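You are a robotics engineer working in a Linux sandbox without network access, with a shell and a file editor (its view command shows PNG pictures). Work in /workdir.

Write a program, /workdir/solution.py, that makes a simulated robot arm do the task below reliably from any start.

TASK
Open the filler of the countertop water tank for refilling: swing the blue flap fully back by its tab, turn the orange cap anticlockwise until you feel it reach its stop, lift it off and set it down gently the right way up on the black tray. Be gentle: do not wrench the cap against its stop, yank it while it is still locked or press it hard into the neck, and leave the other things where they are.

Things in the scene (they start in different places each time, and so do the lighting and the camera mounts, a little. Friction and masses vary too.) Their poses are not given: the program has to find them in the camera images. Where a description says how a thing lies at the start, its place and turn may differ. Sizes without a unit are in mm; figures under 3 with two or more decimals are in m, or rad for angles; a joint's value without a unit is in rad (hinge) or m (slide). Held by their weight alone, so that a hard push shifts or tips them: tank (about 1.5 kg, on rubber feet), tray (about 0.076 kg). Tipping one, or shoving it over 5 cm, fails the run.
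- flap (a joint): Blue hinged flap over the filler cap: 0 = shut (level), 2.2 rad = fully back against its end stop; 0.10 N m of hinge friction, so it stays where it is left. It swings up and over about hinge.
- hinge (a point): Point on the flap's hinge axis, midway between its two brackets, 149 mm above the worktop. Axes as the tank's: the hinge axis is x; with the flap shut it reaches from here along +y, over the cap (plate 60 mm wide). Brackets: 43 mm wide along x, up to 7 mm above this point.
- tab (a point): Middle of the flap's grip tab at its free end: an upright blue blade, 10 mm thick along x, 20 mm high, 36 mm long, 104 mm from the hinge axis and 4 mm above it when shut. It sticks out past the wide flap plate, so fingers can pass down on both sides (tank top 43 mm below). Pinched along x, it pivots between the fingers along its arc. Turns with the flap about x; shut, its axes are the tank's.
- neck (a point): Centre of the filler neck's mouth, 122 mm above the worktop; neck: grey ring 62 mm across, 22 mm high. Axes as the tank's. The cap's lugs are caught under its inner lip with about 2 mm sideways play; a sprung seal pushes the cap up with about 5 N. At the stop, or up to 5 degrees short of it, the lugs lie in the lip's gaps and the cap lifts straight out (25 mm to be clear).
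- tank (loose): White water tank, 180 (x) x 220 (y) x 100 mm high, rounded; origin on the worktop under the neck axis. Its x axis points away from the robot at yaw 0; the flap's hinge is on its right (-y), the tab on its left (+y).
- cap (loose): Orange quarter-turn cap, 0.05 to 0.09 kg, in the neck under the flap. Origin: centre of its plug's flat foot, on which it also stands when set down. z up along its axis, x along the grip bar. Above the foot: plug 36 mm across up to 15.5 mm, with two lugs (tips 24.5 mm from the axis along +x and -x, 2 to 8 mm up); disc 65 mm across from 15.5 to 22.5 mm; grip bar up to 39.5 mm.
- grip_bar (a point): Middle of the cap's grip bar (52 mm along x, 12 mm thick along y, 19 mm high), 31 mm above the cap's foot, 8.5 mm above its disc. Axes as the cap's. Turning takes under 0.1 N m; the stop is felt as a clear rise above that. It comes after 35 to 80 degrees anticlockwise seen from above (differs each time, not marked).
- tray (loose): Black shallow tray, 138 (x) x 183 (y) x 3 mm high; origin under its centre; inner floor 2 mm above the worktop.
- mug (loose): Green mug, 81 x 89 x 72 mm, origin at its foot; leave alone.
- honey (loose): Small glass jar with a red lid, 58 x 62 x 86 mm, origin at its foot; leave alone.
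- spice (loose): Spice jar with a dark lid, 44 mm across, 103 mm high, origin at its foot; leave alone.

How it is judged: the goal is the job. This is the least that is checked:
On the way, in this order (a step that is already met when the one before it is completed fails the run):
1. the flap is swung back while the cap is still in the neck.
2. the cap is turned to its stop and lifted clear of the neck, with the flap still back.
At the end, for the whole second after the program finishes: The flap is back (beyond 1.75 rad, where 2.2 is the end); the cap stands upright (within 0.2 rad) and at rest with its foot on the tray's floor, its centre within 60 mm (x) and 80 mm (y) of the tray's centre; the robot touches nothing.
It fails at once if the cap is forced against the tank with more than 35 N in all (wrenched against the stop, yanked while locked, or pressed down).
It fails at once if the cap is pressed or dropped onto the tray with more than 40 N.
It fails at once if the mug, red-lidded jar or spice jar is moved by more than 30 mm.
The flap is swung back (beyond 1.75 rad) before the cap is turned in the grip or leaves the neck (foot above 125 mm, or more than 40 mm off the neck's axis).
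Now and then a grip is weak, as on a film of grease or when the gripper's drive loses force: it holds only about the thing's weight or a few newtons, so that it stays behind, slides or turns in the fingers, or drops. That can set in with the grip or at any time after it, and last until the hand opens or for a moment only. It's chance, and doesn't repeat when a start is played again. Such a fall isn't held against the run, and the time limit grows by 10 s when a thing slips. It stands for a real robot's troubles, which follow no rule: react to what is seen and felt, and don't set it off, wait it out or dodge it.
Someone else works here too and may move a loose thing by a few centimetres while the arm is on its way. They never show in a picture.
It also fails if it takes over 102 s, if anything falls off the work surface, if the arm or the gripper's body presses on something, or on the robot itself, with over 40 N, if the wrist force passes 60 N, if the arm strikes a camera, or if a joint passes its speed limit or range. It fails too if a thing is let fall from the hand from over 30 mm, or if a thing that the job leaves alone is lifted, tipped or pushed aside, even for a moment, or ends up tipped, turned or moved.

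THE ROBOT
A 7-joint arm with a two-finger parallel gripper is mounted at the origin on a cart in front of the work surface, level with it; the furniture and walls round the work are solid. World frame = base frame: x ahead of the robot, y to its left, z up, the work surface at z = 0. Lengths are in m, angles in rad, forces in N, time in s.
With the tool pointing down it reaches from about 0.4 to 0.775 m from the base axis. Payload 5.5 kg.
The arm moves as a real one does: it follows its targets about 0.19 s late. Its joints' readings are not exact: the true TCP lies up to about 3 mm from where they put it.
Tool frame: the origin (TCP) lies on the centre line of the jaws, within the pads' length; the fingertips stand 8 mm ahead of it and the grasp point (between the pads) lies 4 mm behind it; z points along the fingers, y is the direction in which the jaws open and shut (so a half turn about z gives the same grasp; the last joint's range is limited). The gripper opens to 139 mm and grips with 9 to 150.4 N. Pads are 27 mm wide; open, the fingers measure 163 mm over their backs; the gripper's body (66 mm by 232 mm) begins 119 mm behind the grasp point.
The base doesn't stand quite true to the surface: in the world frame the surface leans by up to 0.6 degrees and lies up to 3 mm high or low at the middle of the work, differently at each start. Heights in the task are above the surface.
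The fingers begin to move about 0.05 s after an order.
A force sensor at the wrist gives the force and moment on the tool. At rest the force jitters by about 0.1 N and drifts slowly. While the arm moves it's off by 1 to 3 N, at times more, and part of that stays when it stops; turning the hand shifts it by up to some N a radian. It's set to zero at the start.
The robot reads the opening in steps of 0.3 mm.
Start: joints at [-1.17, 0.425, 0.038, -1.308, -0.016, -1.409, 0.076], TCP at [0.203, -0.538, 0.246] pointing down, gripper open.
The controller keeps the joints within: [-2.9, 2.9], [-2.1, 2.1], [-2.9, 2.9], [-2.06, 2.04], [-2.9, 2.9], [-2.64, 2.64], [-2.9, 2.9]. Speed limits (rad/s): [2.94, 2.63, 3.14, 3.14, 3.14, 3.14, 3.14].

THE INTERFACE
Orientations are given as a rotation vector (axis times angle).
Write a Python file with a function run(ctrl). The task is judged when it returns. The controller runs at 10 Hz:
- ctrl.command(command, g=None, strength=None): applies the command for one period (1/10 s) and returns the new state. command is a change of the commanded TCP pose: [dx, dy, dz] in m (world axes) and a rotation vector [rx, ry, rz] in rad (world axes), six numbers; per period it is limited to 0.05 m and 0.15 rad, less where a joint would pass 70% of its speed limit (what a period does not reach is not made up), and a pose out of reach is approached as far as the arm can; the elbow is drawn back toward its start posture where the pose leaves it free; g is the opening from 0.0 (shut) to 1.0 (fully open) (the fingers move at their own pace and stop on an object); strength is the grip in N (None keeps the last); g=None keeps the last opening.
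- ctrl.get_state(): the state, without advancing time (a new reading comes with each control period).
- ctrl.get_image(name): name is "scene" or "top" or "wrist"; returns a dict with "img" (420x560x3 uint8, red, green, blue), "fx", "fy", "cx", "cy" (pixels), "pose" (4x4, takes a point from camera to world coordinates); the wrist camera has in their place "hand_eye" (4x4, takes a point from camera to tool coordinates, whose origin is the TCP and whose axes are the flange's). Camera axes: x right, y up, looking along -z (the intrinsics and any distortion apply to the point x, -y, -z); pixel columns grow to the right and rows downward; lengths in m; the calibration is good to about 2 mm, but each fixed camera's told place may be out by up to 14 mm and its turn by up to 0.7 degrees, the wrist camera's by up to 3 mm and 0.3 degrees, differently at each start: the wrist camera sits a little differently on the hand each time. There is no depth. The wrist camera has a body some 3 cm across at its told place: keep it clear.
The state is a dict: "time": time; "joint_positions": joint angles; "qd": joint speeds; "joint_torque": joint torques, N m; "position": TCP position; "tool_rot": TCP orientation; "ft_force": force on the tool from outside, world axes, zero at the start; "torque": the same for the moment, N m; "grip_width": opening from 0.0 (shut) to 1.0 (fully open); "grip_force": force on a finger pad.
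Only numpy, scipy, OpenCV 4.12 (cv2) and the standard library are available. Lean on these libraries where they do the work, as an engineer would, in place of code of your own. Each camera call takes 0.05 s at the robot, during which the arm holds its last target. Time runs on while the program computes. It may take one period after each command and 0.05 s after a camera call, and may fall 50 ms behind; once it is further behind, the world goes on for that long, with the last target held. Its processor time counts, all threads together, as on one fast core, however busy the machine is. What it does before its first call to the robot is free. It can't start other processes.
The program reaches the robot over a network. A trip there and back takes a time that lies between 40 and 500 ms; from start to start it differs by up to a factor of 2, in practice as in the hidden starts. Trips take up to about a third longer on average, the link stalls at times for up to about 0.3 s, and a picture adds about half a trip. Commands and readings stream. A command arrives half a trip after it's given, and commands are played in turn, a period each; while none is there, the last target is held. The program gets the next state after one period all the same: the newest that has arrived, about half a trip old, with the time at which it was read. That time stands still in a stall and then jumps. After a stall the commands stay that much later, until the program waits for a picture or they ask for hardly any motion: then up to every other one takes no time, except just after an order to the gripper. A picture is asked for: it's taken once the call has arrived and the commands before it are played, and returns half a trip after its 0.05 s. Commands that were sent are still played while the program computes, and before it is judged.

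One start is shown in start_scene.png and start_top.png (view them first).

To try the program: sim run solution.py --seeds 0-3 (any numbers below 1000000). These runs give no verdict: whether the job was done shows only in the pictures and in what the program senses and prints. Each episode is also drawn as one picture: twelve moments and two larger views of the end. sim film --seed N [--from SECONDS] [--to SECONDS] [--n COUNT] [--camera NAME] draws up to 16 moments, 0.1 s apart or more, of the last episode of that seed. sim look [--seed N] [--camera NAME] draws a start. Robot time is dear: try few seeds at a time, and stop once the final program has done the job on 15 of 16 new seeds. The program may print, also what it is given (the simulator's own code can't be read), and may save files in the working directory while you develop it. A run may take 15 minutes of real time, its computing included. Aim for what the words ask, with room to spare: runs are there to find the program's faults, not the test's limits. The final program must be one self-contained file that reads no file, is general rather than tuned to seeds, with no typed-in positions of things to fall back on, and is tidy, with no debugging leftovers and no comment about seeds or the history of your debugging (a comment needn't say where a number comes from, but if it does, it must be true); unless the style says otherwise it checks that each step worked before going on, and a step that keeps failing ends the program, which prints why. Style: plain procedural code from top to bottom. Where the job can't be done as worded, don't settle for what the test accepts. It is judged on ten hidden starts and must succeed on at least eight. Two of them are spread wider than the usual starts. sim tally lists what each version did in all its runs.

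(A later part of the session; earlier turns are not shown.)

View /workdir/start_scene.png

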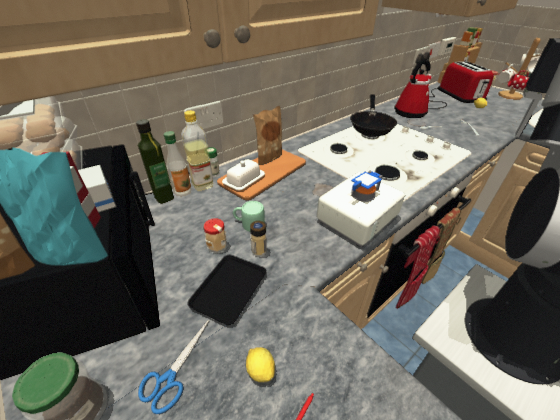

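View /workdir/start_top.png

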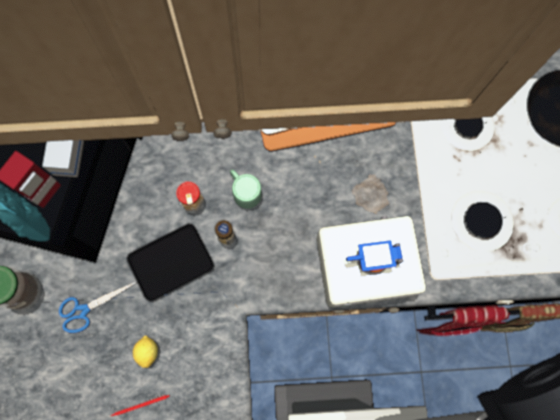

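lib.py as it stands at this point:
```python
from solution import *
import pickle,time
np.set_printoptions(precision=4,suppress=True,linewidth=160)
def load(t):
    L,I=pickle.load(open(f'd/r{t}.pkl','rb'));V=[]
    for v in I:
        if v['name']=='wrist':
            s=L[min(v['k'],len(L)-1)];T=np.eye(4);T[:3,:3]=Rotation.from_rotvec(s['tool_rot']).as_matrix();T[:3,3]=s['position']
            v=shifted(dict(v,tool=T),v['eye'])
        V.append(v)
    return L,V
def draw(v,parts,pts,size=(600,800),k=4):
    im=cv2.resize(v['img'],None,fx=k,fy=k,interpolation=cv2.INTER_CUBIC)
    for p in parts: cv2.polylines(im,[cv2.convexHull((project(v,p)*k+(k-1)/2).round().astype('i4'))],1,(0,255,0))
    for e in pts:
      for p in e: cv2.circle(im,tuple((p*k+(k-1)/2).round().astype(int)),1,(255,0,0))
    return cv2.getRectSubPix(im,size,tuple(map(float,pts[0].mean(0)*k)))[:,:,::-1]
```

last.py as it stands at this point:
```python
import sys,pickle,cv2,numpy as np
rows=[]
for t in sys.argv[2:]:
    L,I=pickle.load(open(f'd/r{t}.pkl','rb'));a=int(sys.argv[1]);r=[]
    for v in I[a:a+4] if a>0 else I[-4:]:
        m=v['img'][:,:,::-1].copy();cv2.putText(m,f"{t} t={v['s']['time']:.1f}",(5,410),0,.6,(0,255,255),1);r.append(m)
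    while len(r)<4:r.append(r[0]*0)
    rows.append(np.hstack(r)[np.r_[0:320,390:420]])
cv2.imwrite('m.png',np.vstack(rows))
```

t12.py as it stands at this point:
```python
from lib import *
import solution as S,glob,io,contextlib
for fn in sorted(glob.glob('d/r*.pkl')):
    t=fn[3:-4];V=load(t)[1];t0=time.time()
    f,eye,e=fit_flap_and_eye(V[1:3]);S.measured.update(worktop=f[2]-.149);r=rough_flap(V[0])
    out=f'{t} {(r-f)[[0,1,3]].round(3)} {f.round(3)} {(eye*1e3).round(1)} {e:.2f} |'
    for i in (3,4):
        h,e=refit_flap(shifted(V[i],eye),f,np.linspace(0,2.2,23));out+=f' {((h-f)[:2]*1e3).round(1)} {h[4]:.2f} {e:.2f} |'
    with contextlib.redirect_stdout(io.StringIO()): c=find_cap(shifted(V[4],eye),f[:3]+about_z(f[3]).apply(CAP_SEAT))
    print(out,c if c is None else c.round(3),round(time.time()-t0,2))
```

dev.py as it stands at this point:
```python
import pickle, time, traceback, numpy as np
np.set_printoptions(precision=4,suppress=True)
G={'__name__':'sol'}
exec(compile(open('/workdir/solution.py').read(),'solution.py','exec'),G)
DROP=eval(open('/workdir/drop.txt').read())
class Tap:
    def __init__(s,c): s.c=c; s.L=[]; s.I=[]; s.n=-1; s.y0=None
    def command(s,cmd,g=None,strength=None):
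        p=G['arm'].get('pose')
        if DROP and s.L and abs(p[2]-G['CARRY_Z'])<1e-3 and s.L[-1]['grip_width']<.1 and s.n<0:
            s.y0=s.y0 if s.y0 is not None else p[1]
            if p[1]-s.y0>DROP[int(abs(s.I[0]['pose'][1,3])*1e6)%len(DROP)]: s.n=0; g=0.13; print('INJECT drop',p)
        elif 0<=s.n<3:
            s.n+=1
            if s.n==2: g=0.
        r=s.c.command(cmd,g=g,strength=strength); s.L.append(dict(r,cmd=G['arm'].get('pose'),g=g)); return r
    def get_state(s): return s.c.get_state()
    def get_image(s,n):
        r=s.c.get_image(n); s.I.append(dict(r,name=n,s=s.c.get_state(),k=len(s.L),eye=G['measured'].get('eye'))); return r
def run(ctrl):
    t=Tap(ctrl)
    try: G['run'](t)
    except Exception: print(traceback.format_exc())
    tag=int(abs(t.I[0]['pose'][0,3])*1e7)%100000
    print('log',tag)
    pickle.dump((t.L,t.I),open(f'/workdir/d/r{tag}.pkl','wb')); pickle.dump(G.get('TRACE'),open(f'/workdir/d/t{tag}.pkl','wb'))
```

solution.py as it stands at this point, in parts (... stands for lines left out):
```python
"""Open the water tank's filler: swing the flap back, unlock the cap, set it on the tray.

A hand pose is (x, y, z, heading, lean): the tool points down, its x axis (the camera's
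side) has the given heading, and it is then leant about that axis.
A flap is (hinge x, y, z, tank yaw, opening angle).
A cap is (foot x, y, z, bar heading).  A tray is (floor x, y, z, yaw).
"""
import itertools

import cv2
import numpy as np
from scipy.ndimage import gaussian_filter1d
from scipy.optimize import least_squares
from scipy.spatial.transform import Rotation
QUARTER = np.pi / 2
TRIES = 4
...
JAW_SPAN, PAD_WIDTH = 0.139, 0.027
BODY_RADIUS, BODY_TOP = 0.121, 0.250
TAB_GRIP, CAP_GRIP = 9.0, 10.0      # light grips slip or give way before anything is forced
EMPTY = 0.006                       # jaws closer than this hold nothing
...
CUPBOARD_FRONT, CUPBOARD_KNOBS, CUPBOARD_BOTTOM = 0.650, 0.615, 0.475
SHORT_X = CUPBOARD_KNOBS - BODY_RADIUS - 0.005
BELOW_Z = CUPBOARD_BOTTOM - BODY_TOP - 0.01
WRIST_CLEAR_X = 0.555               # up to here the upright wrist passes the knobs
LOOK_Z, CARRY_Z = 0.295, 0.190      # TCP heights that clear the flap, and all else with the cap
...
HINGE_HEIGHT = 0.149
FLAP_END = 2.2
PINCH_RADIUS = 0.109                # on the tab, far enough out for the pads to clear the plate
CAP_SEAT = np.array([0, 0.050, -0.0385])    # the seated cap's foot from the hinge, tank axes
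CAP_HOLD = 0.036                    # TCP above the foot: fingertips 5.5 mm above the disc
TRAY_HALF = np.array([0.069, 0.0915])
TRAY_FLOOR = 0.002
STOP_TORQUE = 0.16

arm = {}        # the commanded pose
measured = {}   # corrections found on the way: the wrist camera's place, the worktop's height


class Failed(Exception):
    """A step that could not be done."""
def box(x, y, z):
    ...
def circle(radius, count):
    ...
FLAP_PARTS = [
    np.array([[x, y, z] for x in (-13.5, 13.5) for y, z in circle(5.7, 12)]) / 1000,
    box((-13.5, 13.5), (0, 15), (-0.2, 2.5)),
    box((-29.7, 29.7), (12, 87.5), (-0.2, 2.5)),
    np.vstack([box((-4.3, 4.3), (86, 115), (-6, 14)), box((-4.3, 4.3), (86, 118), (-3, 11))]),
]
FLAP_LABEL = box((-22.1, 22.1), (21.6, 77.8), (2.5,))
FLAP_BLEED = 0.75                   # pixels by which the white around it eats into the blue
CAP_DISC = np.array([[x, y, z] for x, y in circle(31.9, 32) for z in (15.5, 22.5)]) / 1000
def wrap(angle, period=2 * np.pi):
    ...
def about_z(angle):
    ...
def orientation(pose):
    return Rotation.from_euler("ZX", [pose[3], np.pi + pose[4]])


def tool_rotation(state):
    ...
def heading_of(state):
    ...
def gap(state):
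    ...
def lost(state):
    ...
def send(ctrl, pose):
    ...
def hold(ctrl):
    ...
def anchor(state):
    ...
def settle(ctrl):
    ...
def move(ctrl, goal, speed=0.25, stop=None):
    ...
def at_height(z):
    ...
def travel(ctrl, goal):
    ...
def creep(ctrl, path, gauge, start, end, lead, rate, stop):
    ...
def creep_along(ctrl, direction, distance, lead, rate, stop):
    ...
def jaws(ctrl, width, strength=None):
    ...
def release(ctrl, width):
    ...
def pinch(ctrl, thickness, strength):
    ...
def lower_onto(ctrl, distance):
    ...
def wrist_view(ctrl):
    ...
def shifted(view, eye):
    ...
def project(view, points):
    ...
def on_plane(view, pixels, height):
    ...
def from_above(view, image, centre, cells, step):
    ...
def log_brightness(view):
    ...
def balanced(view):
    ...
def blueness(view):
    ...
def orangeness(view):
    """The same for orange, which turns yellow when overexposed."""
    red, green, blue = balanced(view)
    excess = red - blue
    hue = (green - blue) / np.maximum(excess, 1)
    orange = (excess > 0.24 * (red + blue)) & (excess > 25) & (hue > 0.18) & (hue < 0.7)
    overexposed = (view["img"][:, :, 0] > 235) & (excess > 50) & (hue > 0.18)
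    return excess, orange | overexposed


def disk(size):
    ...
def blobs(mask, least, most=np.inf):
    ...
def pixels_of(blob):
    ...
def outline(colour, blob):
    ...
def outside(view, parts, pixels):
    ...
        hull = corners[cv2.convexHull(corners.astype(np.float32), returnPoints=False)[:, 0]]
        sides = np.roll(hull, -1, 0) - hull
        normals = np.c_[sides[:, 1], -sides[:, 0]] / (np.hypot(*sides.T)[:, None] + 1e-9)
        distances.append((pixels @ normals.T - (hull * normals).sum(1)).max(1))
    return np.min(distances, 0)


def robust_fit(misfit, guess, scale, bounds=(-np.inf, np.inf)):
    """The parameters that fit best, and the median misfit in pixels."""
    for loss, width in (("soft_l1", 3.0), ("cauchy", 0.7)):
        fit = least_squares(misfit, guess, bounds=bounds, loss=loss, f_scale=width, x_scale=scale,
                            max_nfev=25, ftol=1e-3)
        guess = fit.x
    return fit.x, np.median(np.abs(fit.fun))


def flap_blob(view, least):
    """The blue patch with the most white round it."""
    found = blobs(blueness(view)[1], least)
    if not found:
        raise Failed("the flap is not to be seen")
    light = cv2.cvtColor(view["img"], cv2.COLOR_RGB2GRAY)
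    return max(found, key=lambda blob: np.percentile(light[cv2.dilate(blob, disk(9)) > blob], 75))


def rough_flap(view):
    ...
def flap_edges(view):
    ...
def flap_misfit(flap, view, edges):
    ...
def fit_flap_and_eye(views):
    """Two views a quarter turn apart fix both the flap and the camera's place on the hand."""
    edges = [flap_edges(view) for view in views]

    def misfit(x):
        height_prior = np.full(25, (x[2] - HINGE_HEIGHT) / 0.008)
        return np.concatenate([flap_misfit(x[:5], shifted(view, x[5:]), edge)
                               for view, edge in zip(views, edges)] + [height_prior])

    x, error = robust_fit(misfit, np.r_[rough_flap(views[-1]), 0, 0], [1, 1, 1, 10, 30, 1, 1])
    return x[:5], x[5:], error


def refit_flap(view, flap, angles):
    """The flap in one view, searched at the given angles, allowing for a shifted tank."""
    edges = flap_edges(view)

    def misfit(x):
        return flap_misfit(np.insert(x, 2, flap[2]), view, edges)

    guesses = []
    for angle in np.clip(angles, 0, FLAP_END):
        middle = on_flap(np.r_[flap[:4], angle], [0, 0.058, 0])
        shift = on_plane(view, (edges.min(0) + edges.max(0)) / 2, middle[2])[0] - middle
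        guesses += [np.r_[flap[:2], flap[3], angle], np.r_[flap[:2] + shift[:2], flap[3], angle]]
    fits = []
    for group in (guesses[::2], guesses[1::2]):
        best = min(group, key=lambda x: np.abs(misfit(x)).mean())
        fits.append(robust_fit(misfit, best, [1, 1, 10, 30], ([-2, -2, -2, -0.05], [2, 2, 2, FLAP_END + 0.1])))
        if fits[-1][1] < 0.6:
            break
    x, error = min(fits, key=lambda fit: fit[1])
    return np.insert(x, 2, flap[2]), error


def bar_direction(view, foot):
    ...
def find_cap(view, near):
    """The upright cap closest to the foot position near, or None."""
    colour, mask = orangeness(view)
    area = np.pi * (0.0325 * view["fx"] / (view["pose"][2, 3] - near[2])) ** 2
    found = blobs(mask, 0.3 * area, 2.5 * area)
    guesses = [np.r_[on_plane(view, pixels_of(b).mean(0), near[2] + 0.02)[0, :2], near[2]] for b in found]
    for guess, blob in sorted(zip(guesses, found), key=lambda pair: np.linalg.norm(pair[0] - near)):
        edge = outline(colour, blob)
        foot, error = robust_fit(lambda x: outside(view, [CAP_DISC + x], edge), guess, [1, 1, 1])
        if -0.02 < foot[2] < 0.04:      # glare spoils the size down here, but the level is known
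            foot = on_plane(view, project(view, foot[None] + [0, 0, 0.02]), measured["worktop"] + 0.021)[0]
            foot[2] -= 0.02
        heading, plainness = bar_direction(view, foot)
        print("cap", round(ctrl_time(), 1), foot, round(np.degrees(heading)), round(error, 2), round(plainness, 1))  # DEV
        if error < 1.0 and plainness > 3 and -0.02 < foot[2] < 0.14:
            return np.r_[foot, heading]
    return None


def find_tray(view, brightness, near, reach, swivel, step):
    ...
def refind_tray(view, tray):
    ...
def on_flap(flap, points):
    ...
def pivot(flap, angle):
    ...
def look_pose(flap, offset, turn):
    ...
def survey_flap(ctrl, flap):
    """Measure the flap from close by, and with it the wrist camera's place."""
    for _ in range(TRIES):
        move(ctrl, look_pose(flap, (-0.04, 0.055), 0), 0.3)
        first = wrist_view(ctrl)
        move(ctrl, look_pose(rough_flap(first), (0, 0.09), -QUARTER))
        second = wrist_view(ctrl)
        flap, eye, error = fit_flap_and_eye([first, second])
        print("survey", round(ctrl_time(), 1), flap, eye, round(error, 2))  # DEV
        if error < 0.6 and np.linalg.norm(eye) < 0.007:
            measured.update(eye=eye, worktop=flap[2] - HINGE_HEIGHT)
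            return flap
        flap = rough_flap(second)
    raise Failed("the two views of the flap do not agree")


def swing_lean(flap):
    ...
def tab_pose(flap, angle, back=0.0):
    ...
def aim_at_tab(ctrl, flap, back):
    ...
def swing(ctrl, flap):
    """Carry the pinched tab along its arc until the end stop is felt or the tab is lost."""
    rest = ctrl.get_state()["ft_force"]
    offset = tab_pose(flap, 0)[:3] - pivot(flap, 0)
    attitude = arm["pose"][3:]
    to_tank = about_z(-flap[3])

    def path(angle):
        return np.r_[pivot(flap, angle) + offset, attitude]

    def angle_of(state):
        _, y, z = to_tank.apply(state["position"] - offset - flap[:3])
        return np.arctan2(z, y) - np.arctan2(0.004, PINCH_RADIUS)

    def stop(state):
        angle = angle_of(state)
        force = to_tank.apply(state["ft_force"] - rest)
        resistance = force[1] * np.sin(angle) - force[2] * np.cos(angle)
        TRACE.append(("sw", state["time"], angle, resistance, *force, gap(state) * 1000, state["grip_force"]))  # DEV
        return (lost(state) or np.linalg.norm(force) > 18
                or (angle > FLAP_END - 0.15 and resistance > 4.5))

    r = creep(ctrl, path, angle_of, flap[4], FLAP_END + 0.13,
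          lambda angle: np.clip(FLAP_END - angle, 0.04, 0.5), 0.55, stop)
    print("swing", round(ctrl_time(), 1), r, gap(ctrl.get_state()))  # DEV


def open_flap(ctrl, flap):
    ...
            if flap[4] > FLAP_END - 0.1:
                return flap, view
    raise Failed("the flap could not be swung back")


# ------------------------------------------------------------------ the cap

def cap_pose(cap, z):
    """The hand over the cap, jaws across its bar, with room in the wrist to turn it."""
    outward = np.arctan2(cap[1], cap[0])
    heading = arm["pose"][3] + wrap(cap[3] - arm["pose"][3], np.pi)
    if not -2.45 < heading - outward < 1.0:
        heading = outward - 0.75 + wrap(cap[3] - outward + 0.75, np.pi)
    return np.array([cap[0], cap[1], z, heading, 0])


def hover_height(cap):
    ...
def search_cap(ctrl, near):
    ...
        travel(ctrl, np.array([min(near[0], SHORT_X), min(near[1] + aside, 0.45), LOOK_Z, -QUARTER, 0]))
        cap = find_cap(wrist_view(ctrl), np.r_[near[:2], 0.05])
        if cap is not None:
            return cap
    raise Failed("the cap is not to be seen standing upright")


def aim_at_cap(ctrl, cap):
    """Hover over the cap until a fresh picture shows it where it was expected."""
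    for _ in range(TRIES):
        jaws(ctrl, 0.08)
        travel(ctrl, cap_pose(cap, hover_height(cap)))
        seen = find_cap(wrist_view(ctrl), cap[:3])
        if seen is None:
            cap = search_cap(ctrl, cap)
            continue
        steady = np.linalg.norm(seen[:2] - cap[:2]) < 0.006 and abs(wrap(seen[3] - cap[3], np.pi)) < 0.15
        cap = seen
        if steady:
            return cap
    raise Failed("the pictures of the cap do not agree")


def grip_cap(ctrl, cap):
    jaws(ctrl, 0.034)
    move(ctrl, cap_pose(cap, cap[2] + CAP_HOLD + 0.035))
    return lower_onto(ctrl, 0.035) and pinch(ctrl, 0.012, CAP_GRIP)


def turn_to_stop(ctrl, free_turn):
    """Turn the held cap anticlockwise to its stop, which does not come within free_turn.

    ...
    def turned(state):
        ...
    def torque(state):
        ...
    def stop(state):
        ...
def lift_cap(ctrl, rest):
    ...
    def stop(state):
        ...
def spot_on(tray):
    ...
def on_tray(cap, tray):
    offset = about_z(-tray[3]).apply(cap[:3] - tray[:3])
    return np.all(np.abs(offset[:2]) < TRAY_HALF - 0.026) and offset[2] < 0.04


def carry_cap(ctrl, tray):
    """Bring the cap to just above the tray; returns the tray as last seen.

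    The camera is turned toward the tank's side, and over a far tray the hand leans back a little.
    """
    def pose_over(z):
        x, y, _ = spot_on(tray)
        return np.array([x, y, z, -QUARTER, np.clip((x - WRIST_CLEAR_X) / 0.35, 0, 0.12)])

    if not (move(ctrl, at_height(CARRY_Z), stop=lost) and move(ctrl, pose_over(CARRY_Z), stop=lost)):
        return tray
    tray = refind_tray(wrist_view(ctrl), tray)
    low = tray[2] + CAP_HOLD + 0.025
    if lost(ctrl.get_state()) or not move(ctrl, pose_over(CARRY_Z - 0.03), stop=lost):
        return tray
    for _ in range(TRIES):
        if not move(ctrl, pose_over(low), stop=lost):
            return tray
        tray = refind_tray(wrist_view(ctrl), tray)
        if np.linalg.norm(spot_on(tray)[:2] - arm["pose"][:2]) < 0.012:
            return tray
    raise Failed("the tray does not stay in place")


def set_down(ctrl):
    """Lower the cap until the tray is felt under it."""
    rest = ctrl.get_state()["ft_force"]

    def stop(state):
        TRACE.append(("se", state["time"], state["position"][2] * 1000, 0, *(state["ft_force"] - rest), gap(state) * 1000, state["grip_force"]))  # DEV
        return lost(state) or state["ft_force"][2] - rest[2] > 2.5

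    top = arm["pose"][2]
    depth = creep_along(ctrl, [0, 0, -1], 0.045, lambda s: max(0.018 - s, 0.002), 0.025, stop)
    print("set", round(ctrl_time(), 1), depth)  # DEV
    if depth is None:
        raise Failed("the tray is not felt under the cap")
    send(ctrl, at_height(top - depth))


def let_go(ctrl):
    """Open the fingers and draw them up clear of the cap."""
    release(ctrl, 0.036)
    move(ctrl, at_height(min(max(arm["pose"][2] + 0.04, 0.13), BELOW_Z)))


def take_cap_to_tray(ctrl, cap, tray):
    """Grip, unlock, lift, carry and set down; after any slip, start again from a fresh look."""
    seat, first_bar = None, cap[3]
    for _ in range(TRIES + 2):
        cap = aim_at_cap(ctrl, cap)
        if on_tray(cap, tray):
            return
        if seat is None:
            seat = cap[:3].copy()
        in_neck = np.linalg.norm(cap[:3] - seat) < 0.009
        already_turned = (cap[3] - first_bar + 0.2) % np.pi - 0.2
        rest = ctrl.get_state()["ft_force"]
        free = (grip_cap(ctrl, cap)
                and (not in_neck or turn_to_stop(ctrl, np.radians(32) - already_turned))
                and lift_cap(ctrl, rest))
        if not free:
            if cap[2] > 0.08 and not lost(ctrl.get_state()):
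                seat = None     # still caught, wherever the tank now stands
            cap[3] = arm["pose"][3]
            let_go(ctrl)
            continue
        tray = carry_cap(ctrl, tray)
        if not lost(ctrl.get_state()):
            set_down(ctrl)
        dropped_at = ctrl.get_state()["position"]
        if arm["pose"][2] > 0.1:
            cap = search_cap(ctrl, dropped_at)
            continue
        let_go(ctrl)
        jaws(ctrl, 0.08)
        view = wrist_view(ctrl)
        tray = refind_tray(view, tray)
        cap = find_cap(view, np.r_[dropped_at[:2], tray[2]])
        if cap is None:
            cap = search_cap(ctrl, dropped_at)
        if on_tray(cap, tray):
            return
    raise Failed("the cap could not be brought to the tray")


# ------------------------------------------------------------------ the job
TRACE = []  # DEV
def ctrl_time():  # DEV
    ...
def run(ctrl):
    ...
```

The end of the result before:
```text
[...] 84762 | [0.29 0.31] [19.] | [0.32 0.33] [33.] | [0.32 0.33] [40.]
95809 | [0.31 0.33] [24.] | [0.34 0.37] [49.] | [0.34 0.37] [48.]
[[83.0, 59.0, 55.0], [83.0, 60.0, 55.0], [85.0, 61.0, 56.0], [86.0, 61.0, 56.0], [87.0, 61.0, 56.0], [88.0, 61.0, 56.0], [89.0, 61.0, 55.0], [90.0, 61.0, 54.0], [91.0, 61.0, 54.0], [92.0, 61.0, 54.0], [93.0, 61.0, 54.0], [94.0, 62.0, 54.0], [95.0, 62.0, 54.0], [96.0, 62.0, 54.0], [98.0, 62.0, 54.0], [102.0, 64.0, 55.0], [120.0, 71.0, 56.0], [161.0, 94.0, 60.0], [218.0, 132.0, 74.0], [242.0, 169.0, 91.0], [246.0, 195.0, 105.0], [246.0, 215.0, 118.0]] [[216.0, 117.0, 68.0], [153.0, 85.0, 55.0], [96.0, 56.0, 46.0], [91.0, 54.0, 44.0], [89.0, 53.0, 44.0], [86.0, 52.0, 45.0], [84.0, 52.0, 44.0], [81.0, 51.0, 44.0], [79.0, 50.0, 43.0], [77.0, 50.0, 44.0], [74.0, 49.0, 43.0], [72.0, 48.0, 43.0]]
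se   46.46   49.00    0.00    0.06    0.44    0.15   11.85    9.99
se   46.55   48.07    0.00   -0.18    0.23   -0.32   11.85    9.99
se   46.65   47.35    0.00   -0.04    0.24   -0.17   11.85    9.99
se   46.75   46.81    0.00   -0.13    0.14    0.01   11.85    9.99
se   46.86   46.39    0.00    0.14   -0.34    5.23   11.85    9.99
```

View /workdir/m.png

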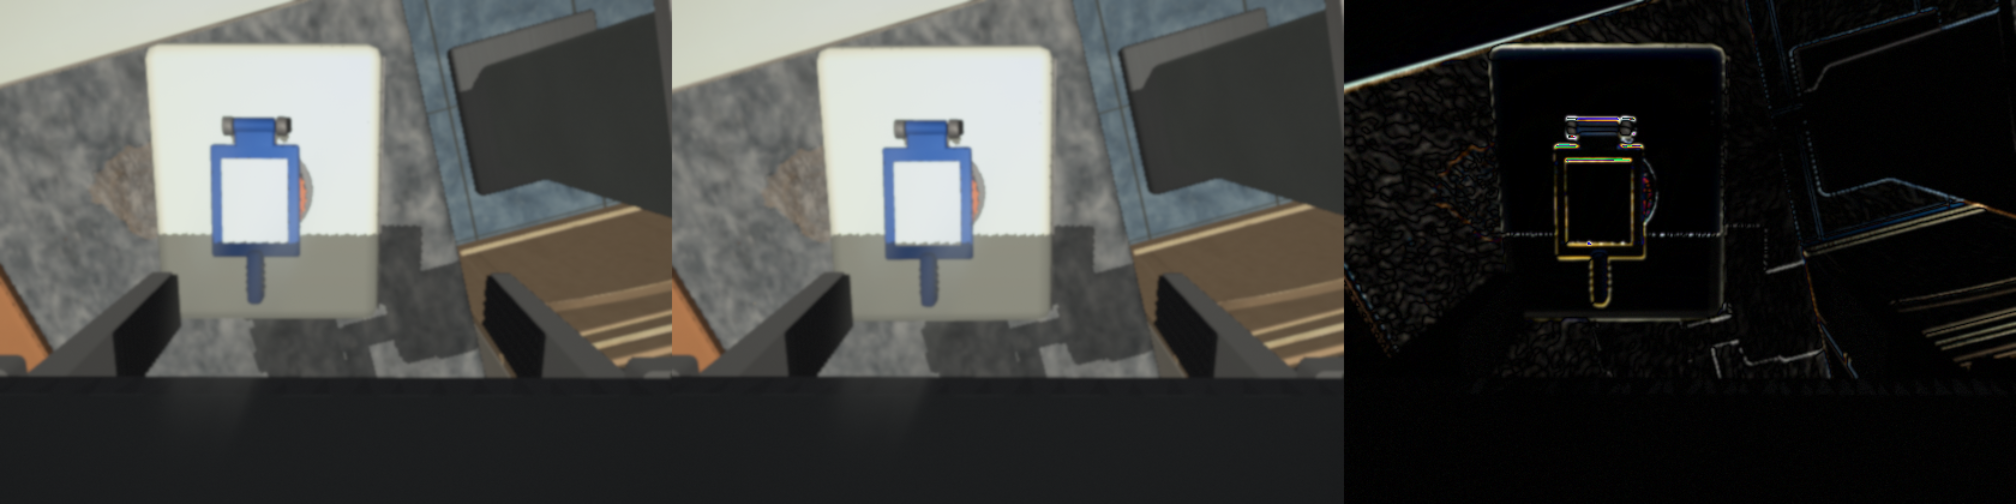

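```bash
cd /workdir; python3 - <<'E'
s=open('solution.py').read()
def rep(a,b):
    global s
    assert s.count(a)>=1,a
    s=s.replace(a,b)
rep("(excess > 25) & (hue > 0.18) & (hue < 0.7)","(green - blue > 13) & (hue > 0.24) & (hue < 0.7)")
rep("(excess > 50) & (hue > 0.18)","(excess > 50) & (hue > 0.24)")
a=s.index('def robust_fit');b=s.index('def flap_blob')
s=s[:a]+'''def robust_fit(misfit, guesses, scale, good=0.45, bounds=(-np.inf, np.inf)):
    """Fit from each guess in turn until one is good; the best parameters and their mean misfit."""
    fits = []
    for x in guesses:
        for loss, width in (("soft_l1", 3.0), ("cauchy", 0.7)):
            fit = least_squares(misfit, x, bounds=bounds, loss=loss, f_scale=width, x_scale=scale,
                                max_nfev=25, ftol=1e-3)
            x = fit.x
        fits.append((x, np.minimum(np.abs(fit.fun), 3).mean()))
        if fits[-1][1] < good:
            break
    return min(fits, key=lambda fit: fit[1])


'''+s[b:]
rep('''    x, error = robust_fit(misfit, np.r_[rough_flap(views[-1]), 0, 0], [1, 1, 1, 10, 30, 1, 1])
''','''    rough = np.r_[rough_flap(views[-1]), 0, 0]
    guesses = [rough + [0, dy, 0, 0, 0, 0, 0] for dy in (0, 0.005, -0.005)]
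    x, error = robust_fit(misfit, guesses, [1, 1, 1, 10, 30, 1, 1])
''')
a=s.index('    guesses = []\n');b=s.index('    return np.insert(x, 2, flap[2]), error')
s=s[:a]+'''    def centred(angle):
        corners = project(view, on_flap(np.r_[flap[:4], angle], np.vstack(FLAP_PARTS)))
        middles = [(pixels.min(0) + pixels.max(0)) / 2 for pixels in (corners, edges)]
        model, seen = on_plane(view, middles, flap[2] + 0.06 * np.sin(angle))
        return np.r_[(flap[:3] + seen - model)[:2], flap[3], angle]

    def cost(x):
        return np.abs(misfit(x)).mean()

    angles = np.clip(angles, 0, FLAP_END)
    guesses = [min((np.r_[flap[:2], flap[3], angle] for angle in angles), key=cost),
               min(map(centred, angles), key=cost)]
    x, error = robust_fit(misfit, sorted(guesses, key=cost), [1, 1, 10, 30],
                          bounds=([-2, -2, -2, -0.05], [2, 2, 2, FLAP_END + 0.1]))
'''+s[b:]
rep("edge), guess, [1, 1, 1])","edge), [guess], [1, 1, 1])")
rep("low = tray[2] + CAP_HOLD + 0.025","low = tray[2] + CAP_HOLD + 0.03")
rep("0.045, lambda s: max(0.018 - s, 0.002), 0.025","0.05, lambda s: max(0.019 - s, 0.0017), 0.025")
open('solution.py','w').write(s)
E
cat > t15.py <<'E'
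from lib import *
import solution as S,glob,io,contextlib
rng=np.random.default_rng(0)
for fn in sorted(glob.glob('d/r*.pkl')):
    t=fn[3:-4];L,V=load(t);t0=time.time()
    f,eye,e=fit_flap_and_eye(V[1:3]);S.measured.update(worktop=f[2]-.149)
    out=f'{t} {(eye*1e3).round(1)} {e:.2f} {time.time()-t0:.2f}s|'
    o=2 if t=='55849' else 1 if t=='49533' else 0
    for i in (3+o,4+o):
        v=shifted(V[i],eye);h,e=refit_flap(v,f,np.linspace(0,2.2,23));out+=f' {((h-f)[:2]*1e3).round(1)} {h[4]:.2f} {e:.2f}'
        bad=[]
        for k in range(10):
            p=np.r_[rng.normal(0,[.006,.02][k%2],2),0,rng.normal(0,.05),0]
            h2,e2=refit_flap(v,h+p,[h[4]] if i==3+o else np.linspace(0,2.2,23))
            if np.linalg.norm(pivot(h2,h2[4])-pivot(h,h[4]))>.002: bad.append(round(float(e2),2))
        out+=f' bad{bad} |'
    for v in V[5+o:]:
        if v['tool'][2,3]>.1 and L[v['k']]['grip_width']>.3:
            b=io.StringIO()
            with contextlib.redirect_stdout(b): c=find_cap(v,np.r_[v['tool'][:2,3],min(v['tool'][2,3]-.076,.11) if v['tool'][2,3]>.15 else 0])
            out+=' '+('cap' if c is not None else 'NONE')+(b.getvalue().split('\n')[0].split(']')[-1] if b.getvalue() else '')+';'
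    print(out)
for t in (658,84762,76478,95809,55849,67708):
    L=load(t)[0];F=np.array([s['ft_force'] for s in L]);n=np.linalg.norm(F,axis=1);ts=np.array([s['time'] for s in L])
    print(t,[(round(ts[k],1),F[k].round().tolist()) for k in range(len(n)) if n[k]>9 and n[k]==n[max(0,k-15):k+15].max()])
E
python3 t15.py
```

```text
49533 [-2.5 -0.7] 0.25 0.12s| [ 0.  -0.5] 0.23 0.22 bad[] | [ 0.2 -0. ] 2.22 0.40 bad[] | cap 38 0.62 22.6; cap 90 0.53 49.9;
55849 [-0.3  1.9] 0.35 0.22s| [-0.2 -0.2] 0.14 0.19 bad[] | [-0.  -0.5] 2.21 0.52 bad[] | cap 51 0.6 11.6; cap 90 0.55 23.6;
56452 [-0.8  1. ] 0.26 0.08s| [-0.4 -0.2] 0.25 0.24 bad[] | [-0.1 -0.6] 2.19 0.39 bad[] | cap 38 0.58 142.0; cap 90 0.37 70.5; cap 90 0.6 35.6; cap 90 0.6 39.8; cap 90 0.54 28.0;
57847 [ 2.5 -1.6] 0.23 0.09s| [ 0.1 -0.4] 0.13 0.36 bad[] | [-0.1  0.7] 2.22 0.46 bad[] | cap 33 0.62 93.8; cap 20 0.43 71.7; cap 20 0.61 120.3; cap 90 0.53 107.5;
59690 [-0.2  0.6] 0.25 0.10s| [ 0.1 -0.4] 0.12 0.34 bad[] | [-0.   0.2] 2.21 0.48 bad[] | cap 38 0.6 30.0; cap 90 0.53 42.0;
65655 [-0.8 -1.8] 0.32 0.08s| [-0.3  0.3] 0.25 0.35 bad[] | [ 0.2 -0.2] 2.21 0.65 bad[] | cap 36 0.6 34.8; NONE 126 0.33 1.4; NONE 114 1.36 2.4; NONE 53 1.12 2.8;
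658 [0.5 3.7] 0.32 0.11s| [-0.5 -0.6] 0.20 0.28 bad[] | [0.1 0.2] 2.22 0.30 bad[] | cap 42 0.62 14.4; cap 90 0.73 50.0; cap 90 0.48 17.7;
67708 [ 1.  -0.2] 0.40 0.10s| [-0.8 -0.1] 0.01 0.35 bad[] | [-0.3  0.2] 2.21 0.36 bad[] | cap 87 0.66 6.7; cap 90 0.57 14.0;
69806 [-0.9 -1.4] 0.31 0.10s| [-0.1  0.3] 0.25 0.30 bad[] | [ 0.1 -0.6] 2.18 0.54 bad[] | cap 92 0.68 35.6; cap 90 0.5 17.8;
76478 [-2.   0.2] 0.23 0.09s| [-0.3 -0.1] 0.22 0.29 bad[] | [-0.2  0.3] 2.22 0.41 bad[] | cap 66 0.57 83.9; cap 90 0.5 89.3;
76769 [1.6 2.8] 0.24 0.10s| [-0.3 -0.4] 0.08 0.27 bad[] | [-0.1 -0.5] 2.19 0.42 bad[] | cap 68 0.61 19.9; cap 90 0.55 17.0;
82045 [0.8 0.8] 0.24 0.09s| [-0.1 -0.7] 0.15 0.27 bad[] | [-0.3 -0.4] 2.20 0.40 bad[] | cap 69 0.63 15.0; cap 90 0.55 28.3;
83567 [0.8 0.5] 0.25 0.10s| [-0.4  0.1] 0.03 0.28 bad[] | [-0.2  0. ] 2.21 0.36 bad[] | cap 69 0.63 39.4; cap 132 0.62 44.6; cap 92 0.51 38.4;
84762 [1.7 0.3] 0.30 0.09s| [-0.4 -0.2] 0.10 0.30 bad[] | [-0.2  0.1] 2.21 0.35 bad[] | cap 75 0.64 24.0; cap 88 0.56 10.3; cap 90 0.23 18.3;
95809 [ 1.6 -0.2] 0.30 0.09s| [-0.6  0.3] 0.03 0.26 bad[] | [0.2 0.5] 2.22 0.47 bad[] | cap 54 0.6 61.3; cap 106 0.56 24.5; cap 90 0.48 48.4;
658 [(np.float64(15.4), [6.0, -1.0, 7.0]), (np.float64(19.1), [4.0, -0.0, 17.0])]
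84762 [(np.float64(16.2), [2.0, -3.0, 8.0]), (np.float64(17.8), [1.0, 1.0, 17.0]), (np.float64(43.7), [-3.0, -1.0, 12.0])]
76478 [(np.float64(18.6), [2.0, -1.0, 17.0]), (np.float64(45.4), [-4.0, -0.0, 19.0])]
95809 [(np.float64(19.7), [0.0, -0.0, 18.0])]
55849 [(np.float64(22.5), [0.0, 0.0, 19.0]), (np.float64(48.9), [-3.0, -1.0, 13.0])]
67708 [(np.float64(18.7), [-2.0, 1.0, 17.0]), (np.float64(43.7), [-5.0, -2.0, 21.0])]
```

```bash
cd /workdir; python3 - <<'E'
s=open('solution.py').read()
def rep(a,b):
    global s
    assert s.count(a)>=1,a
    s=s.replace(a,b)
rep("side) has the given heading, and it is then leant about that axis.","side) has the given heading, and its top then leans back toward the robot.")
rep('Rotation.from_euler("ZX", [pose[3], np.pi + pose[4]])','Rotation.from_euler("YZX", [-pose[4], pose[3], np.pi])')
rep("plainness > 3 ","plainness > 4 ")
rep("[rough + [0, dy, 0, 0, 0, 0, 0] for dy in (0, 0.005, -0.005)]","[rough + [0, dy, 0, 0, ajar, 0, 0] for dy, ajar in ((0, 0), (0.005, 0.25), (-0.005, 0))]")
rep("if error < 0.6 and np.linalg.norm(eye)","if error < 0.65 and np.linalg.norm(eye)")
rep("np.clip(FLAP_END - angle, 0.04, 0.5)","np.clip(FLAP_END + 0.05 - angle, 0.027, 0.5)")
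rep('''def cap_pose(cap, z):''','''def wrist_lean(x):
    """The slight lean that keeps the wrist off the cupboard when the hand is far out."""
    return np.clip((x - WRIST_CLEAR_X) / 0.35, 0, 0.14)


def cap_pose(cap, z):''')
rep('''    return np.array([cap[0], cap[1], z, heading, 0])
''','''    lean = wrist_lean(cap[0]) if cap[2] < ON_TANK else 0
    return np.array([cap[0] - lean * (z - cap[2] - CAP_HOLD), cap[1], z, heading, lean])
''')
rep("STOP_TORQUE = 0.16\n","ON_TANK = 0.06                      # a cap's foot above this is on the tank, else down by the tray\nSTOP_TORQUE = 0.16\n")
rep("np.clip((x - WRIST_CLEAR_X) / 0.35, 0, 0.12)])","wrist_lean(x)])")
rep('''; returns the tray as last seen.

    The camera is turned toward the tank's side, and over a far tray the hand leans back a little.
    """''',''', unless it is lost; returns the tray as last seen."""''')
rep("    return np.all(np.abs(offset[:2]) < TRAY_HALF - 0.026) and offset[2] < 0.04","    return np.all(np.abs(offset[:2]) < TRAY_HALF - 0.026)")
a=s.index('def aim_at_cap');b=s.index('def grip_cap')
s=s[:a]+'''def aim_at_cap(ctrl, cap):
    """Hover over the cap until a fresh picture shows it where it was expected; returns both."""
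    for _ in range(TRIES):
        if cap[0] > CUPBOARD_FRONT - 0.01:
            raise Failed("the cap lies too far under the cupboard")
        jaws(ctrl, 0.08)
        travel(ctrl, cap_pose(cap, hover_height(cap)))
        view = wrist_view(ctrl)
        seen = find_cap(view, cap[:3])
        if seen is None:
            cap = search_cap(ctrl, cap)
            continue
        steady = np.linalg.norm(seen[:2] - cap[:2]) < 0.006 and abs(wrap(seen[3] - cap[3], np.pi)) < 0.15
        cap = seen
        if steady:
            return cap, view
    raise Failed("the pictures of the cap do not agree")


'''+s[b:]
a=s.index('def take_cap_to_tray');b=s.index('# ------',a)
s=s[:a]+'''def take_cap_to_tray(ctrl, cap, tray):
    """Grip, unlock, lift, carry and set down, until a picture shows the cap on the tray."""
    seat, first_bar = None, cap[3]
    for _ in range(TRIES + 3):
        cap, view = aim_at_cap(ctrl, cap)
        if cap[2] < ON_TANK and np.linalg.norm(cap[:2] - tray[:2]) < 0.11:
            tray = refind_tray(view, tray)
            if on_tray(cap, tray):
                return

        if seat is None:
            seat = cap[:3].copy()
        in_neck = np.linalg.norm(cap[:3] - seat) < 0.009
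        already_turned = (cap[3] - first_bar + 0.2) % np.pi - 0.2
        rest = ctrl.get_state()["ft_force"]
        free = (grip_cap(ctrl, cap)
                and (not in_neck or turn_to_stop(ctrl, np.radians(32) - already_turned))
                and lift_cap(ctrl, rest))
        if not free:
            if cap[2] > ON_TANK and not lost(ctrl.get_state()):
                seat = None     # still caught, wherever the tank now stands
            cap[3] = arm["pose"][3]
            let_go(ctrl)
            continue

        tray = carry_cap(ctrl, tray)
        if arm["pose"][2] > 0.1:
            cap = search_cap(ctrl, ctrl.get_state()["position"])
            continue
        set_down(ctrl)
        cap = np.r_[arm["pose"][:2], tray[2], arm["pose"][3]]
        let_go(ctrl)
    raise Failed("the cap could not be brought to the tray")


'''+s[b:]
open('solution.py','w').write(s)
d=open('dev.py').read()
d=d.replace("        r=s.c.command(cmd,","""        T=G['TRACE']
        if SLIP and T and T[-1][0]=='sw' and s.m<0 and T[-1][2]>SLIP[int(abs(s.I[0]['pose'][1,3])*1e6)%len(SLIP)]: s.m=0; g=0.2; print('INJECT slip',T[-1][2])
        elif 0<=s.m<7:
            s.m+=1
            if s.m==7: g=0.
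        r=s.c.command(cmd,""").replace("s.n=-1;","s.n=-1; s.m=-1;").replace("DROP=eval","DROP,SLIP=eval")
open('dev.py','w').write(d)
E
python3 -c "
from solution import *
print(orientation([0,0,0,-QUARTER,.2]).apply([[0,0,-1],[1,0,0]]))"
echo "[],[0.5]" > drop.txt; sim run dev.py --seeds 20 | tee out.txt; echo "[0.2],[1.2]" > drop.txt; sim run dev.py --seeds 21 | tee -a out.txt;  echo "[0.34],[0.85]" > drop.txt; sim run dev.py --seeds 4 | tee -a out.txt
```

```text
[[-1.98669331e-01  1.38777878e-17  9.80066578e-01]
 [ 1.63931368e-16 -1.00000000e+00  4.16333634e-17]]
seed 20: ran (58.93 s, 0.11 s of it while the program computed)
  peaks (forces smoothed over 0.04 s; joint_speed as a share of its limit): {'wrist_N': 16.77, 'joint_speed': 0.43}; upsets: ['tray was moved 26 mm at 46.3 s']
  printed:
    tray [0.5508 0.3947 0.002  0.    ] 0.73
    survey 6.2 [ 0.5394 -0.0004  0.1537  0.0152  0.1589] [0.0004 0.0004] 0.29
    hover 8.0 [ 0.5388 -0.0007  0.1537  0.0162  0.1312] 0.27 0.0031 0.05
    pinch 12.3 10.2 9.0 [4.  0.4 1. ]
    INJECT slip 0.5096643401351082
    swing 14.4 1.0592819150433934 0.00413392213410238
    after 16.8 [ 0.5388 -0.0008  0.1537  0.0277  0.605 ] 0.42
    hover 18.5 [ 0.5387 -0.0013  0.1537  0.0261  0.6125] 0.28 0.0011 0.05
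    pinch 22.5 10.2 9.0 [ 3.   0.  -0.5]
    swing 27.3 2.284572387088004 0.01047260273972603
    after 30.2 [0.538  0.0002 0.1537 0.0159 2.2065] 0.57
    seat [0.5372 0.0502 0.1152]
    cap 30.2 [0.5372 0.0489 0.1166] 86 0.49 94.4
    cap 32.7 [0.5378 0.0476 0.1148] 86 0.67 34.9
    pinch 37.0 11.9 10.0 [ 1.6 -0.2  0.5]
    turn 41.1 37.9 True
    lift 45.0 None
    tray [0.5328 0.4217 0.0067 0.0524] 0.26
    tray [0.5328 0.4217 0.0067 0.    ] 0.5
    set 55.2 0.031052870023898595
    cap 57.5 [0.533  0.4219 0.0057] 90 0.56 33.3
    tray [0.5358 0.4217 0.0067 0.    ] 0.43
    Done: the flap is back and the cap stands on the tray.
    log 63903
seed 20 drawn, picture: /workdir/pics/film_27_20.png
1 run
seed 21: ran (60.58 s)
  peaks (forces smoothed over 0.04 s; joint_speed as a share of its limit): {'wrist_N': 14.84, 'joint_speed': 0.46}
  printed:
    tray [0.4895 0.2735 0.002  0.2618] 0.7
    survey 6.0 [ 0.5356 -0.0365  0.1536 -0.2445  0.1207] [-0.0012 -0.0003] 0.33
    hover 7.9 [ 0.5352 -0.0366  0.1536 -0.2466  0.1164] 0.33 0.0005 0.11
    pinch 12.0 11.0 9.0 [ 4.2 -0.8  0.8]
    INJECT slip 1.205947232291042
    swing 15.4 1.7581581217348816 0.00413392213410238
    after 18.0 [ 0.5357 -0.0374  0.1536 -0.2511  1.2274] 0.99
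    hover 19.5 [ 0.5356 -0.038   0.1536 -0.2612  1.2169] 0.84 0.0007 0.11
    pinch 23.4 11.3 8.9 [ 2.4 -1.   0.4]
    swing 26.6 2.23512524715969 0.011299387166546505
    after 29.2 [ 0.5359 -0.0368  0.1536 -0.243   2.2034] 0.73
    seat [0.548  0.0118 0.1151]
    cap 29.2 [0.5467 0.0108 0.1151] 34 0.41 54.8
    cap 33.7 [0.5489 0.0112 0.1156] 34 0.6 34.8
    pinch 37.5 11.9 10.0 [-0.2  0.1  2.9]
    turn 45.4 73.1 True
    lift 48.8 None
    INJECT drop [ 0.5029  0.2143  0.19   -0.7978  0.    ]
    cap 54.7 [ 0.5784  0.3242 -0.0215] 98 1.58 3.5
    cap 56.6 [ 0.5858  0.3175 -0.0537] 122 1.99 65.4
    cap 59.2 [ 0.5144 -0.0492  0.4124] 174 2.26 2.6
    Gave up: the cap is not to be seen standing upright
    log 99376
seed 21 drawn, picture: /workdir/pics/film_28_21.png
1 run
seed 4: ran (68.56 s, 0.05 s of it while the program computed)
  peaks (forces smoothed over 0.04 s; joint_speed as a share of its limit): {'wrist_N': 20.76, 'joint_speed': 0.46}
  printed:
    tray [0.4558 0.3074 0.002  0.1047] 0.79
    survey 6.3 [ 0.5485  0.0468  0.1511 -0.2469  0.1216] [-0.0002  0.0007] 0.33
    hover 8.2 [ 0.5481  0.0464  0.1511 -0.2489  0.11  ] 0.35 0.0013 0.16
    pinch 12.3 12.1 8.9 [ 5.5  0.6 -0.5]
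    INJECT slip 0.8762302551896147
    swing 15.1 1.4256455224600804 0.0035827325162220624
    after 17.5 [ 0.5482  0.0463  0.1511 -0.2458  0.9302] 0.86
    hover 19.2 [ 0.5485  0.0453  0.1511 -0.2463  0.9315] 0.59 0.0011 0.16
    pinch 23.2 12.1 8.6 [4.  0.4 0.3]
    swing 27.0 2.2621061764936385 0.01240176640230714
    after 29.7 [ 0.5482  0.0465  0.1511 -0.2468  2.21  ] 0.68
    seat [0.5604 0.095  0.1126]
    cap 29.7 [0.5599 0.0945 0.1111] 38 0.7 68.7
    cap 34.2 [0.5621 0.0944 0.1117] 38 0.61 29.8
    pinch 38.2 11.9 10.0 [1.  0.2 2.8]
    turn 48.3 69.8 True
    lift 52.9 None
    tray [0.4648 0.3074 0.0041 0.1571] 0.34
    tray [0.4648 0.3074 0.0041 0.1047] 0.51
    set 64.8 0.02952637722169541
    cap 67.2 [0.4643 0.3083 0.0031] 90 0.53 39.9
    tray [0.4648 0.3074 0.0041 0.1571] 0.43
    Done: the flap is back and the cap stands on the tray.
    log 59690
seed 4 drawn, picture: /workdir/pics/film_29_4.png
1 run
```

```bash
cd /workdir; python3 last.py -4 99376; sim film --seed 21 --from 49.5 --to 53 --n 8 --camera scene
```

View /workdir/pics/film_28_21.png

View /workdir/m.png

```text
picture: /workdir/pics/part_1_21.png
```

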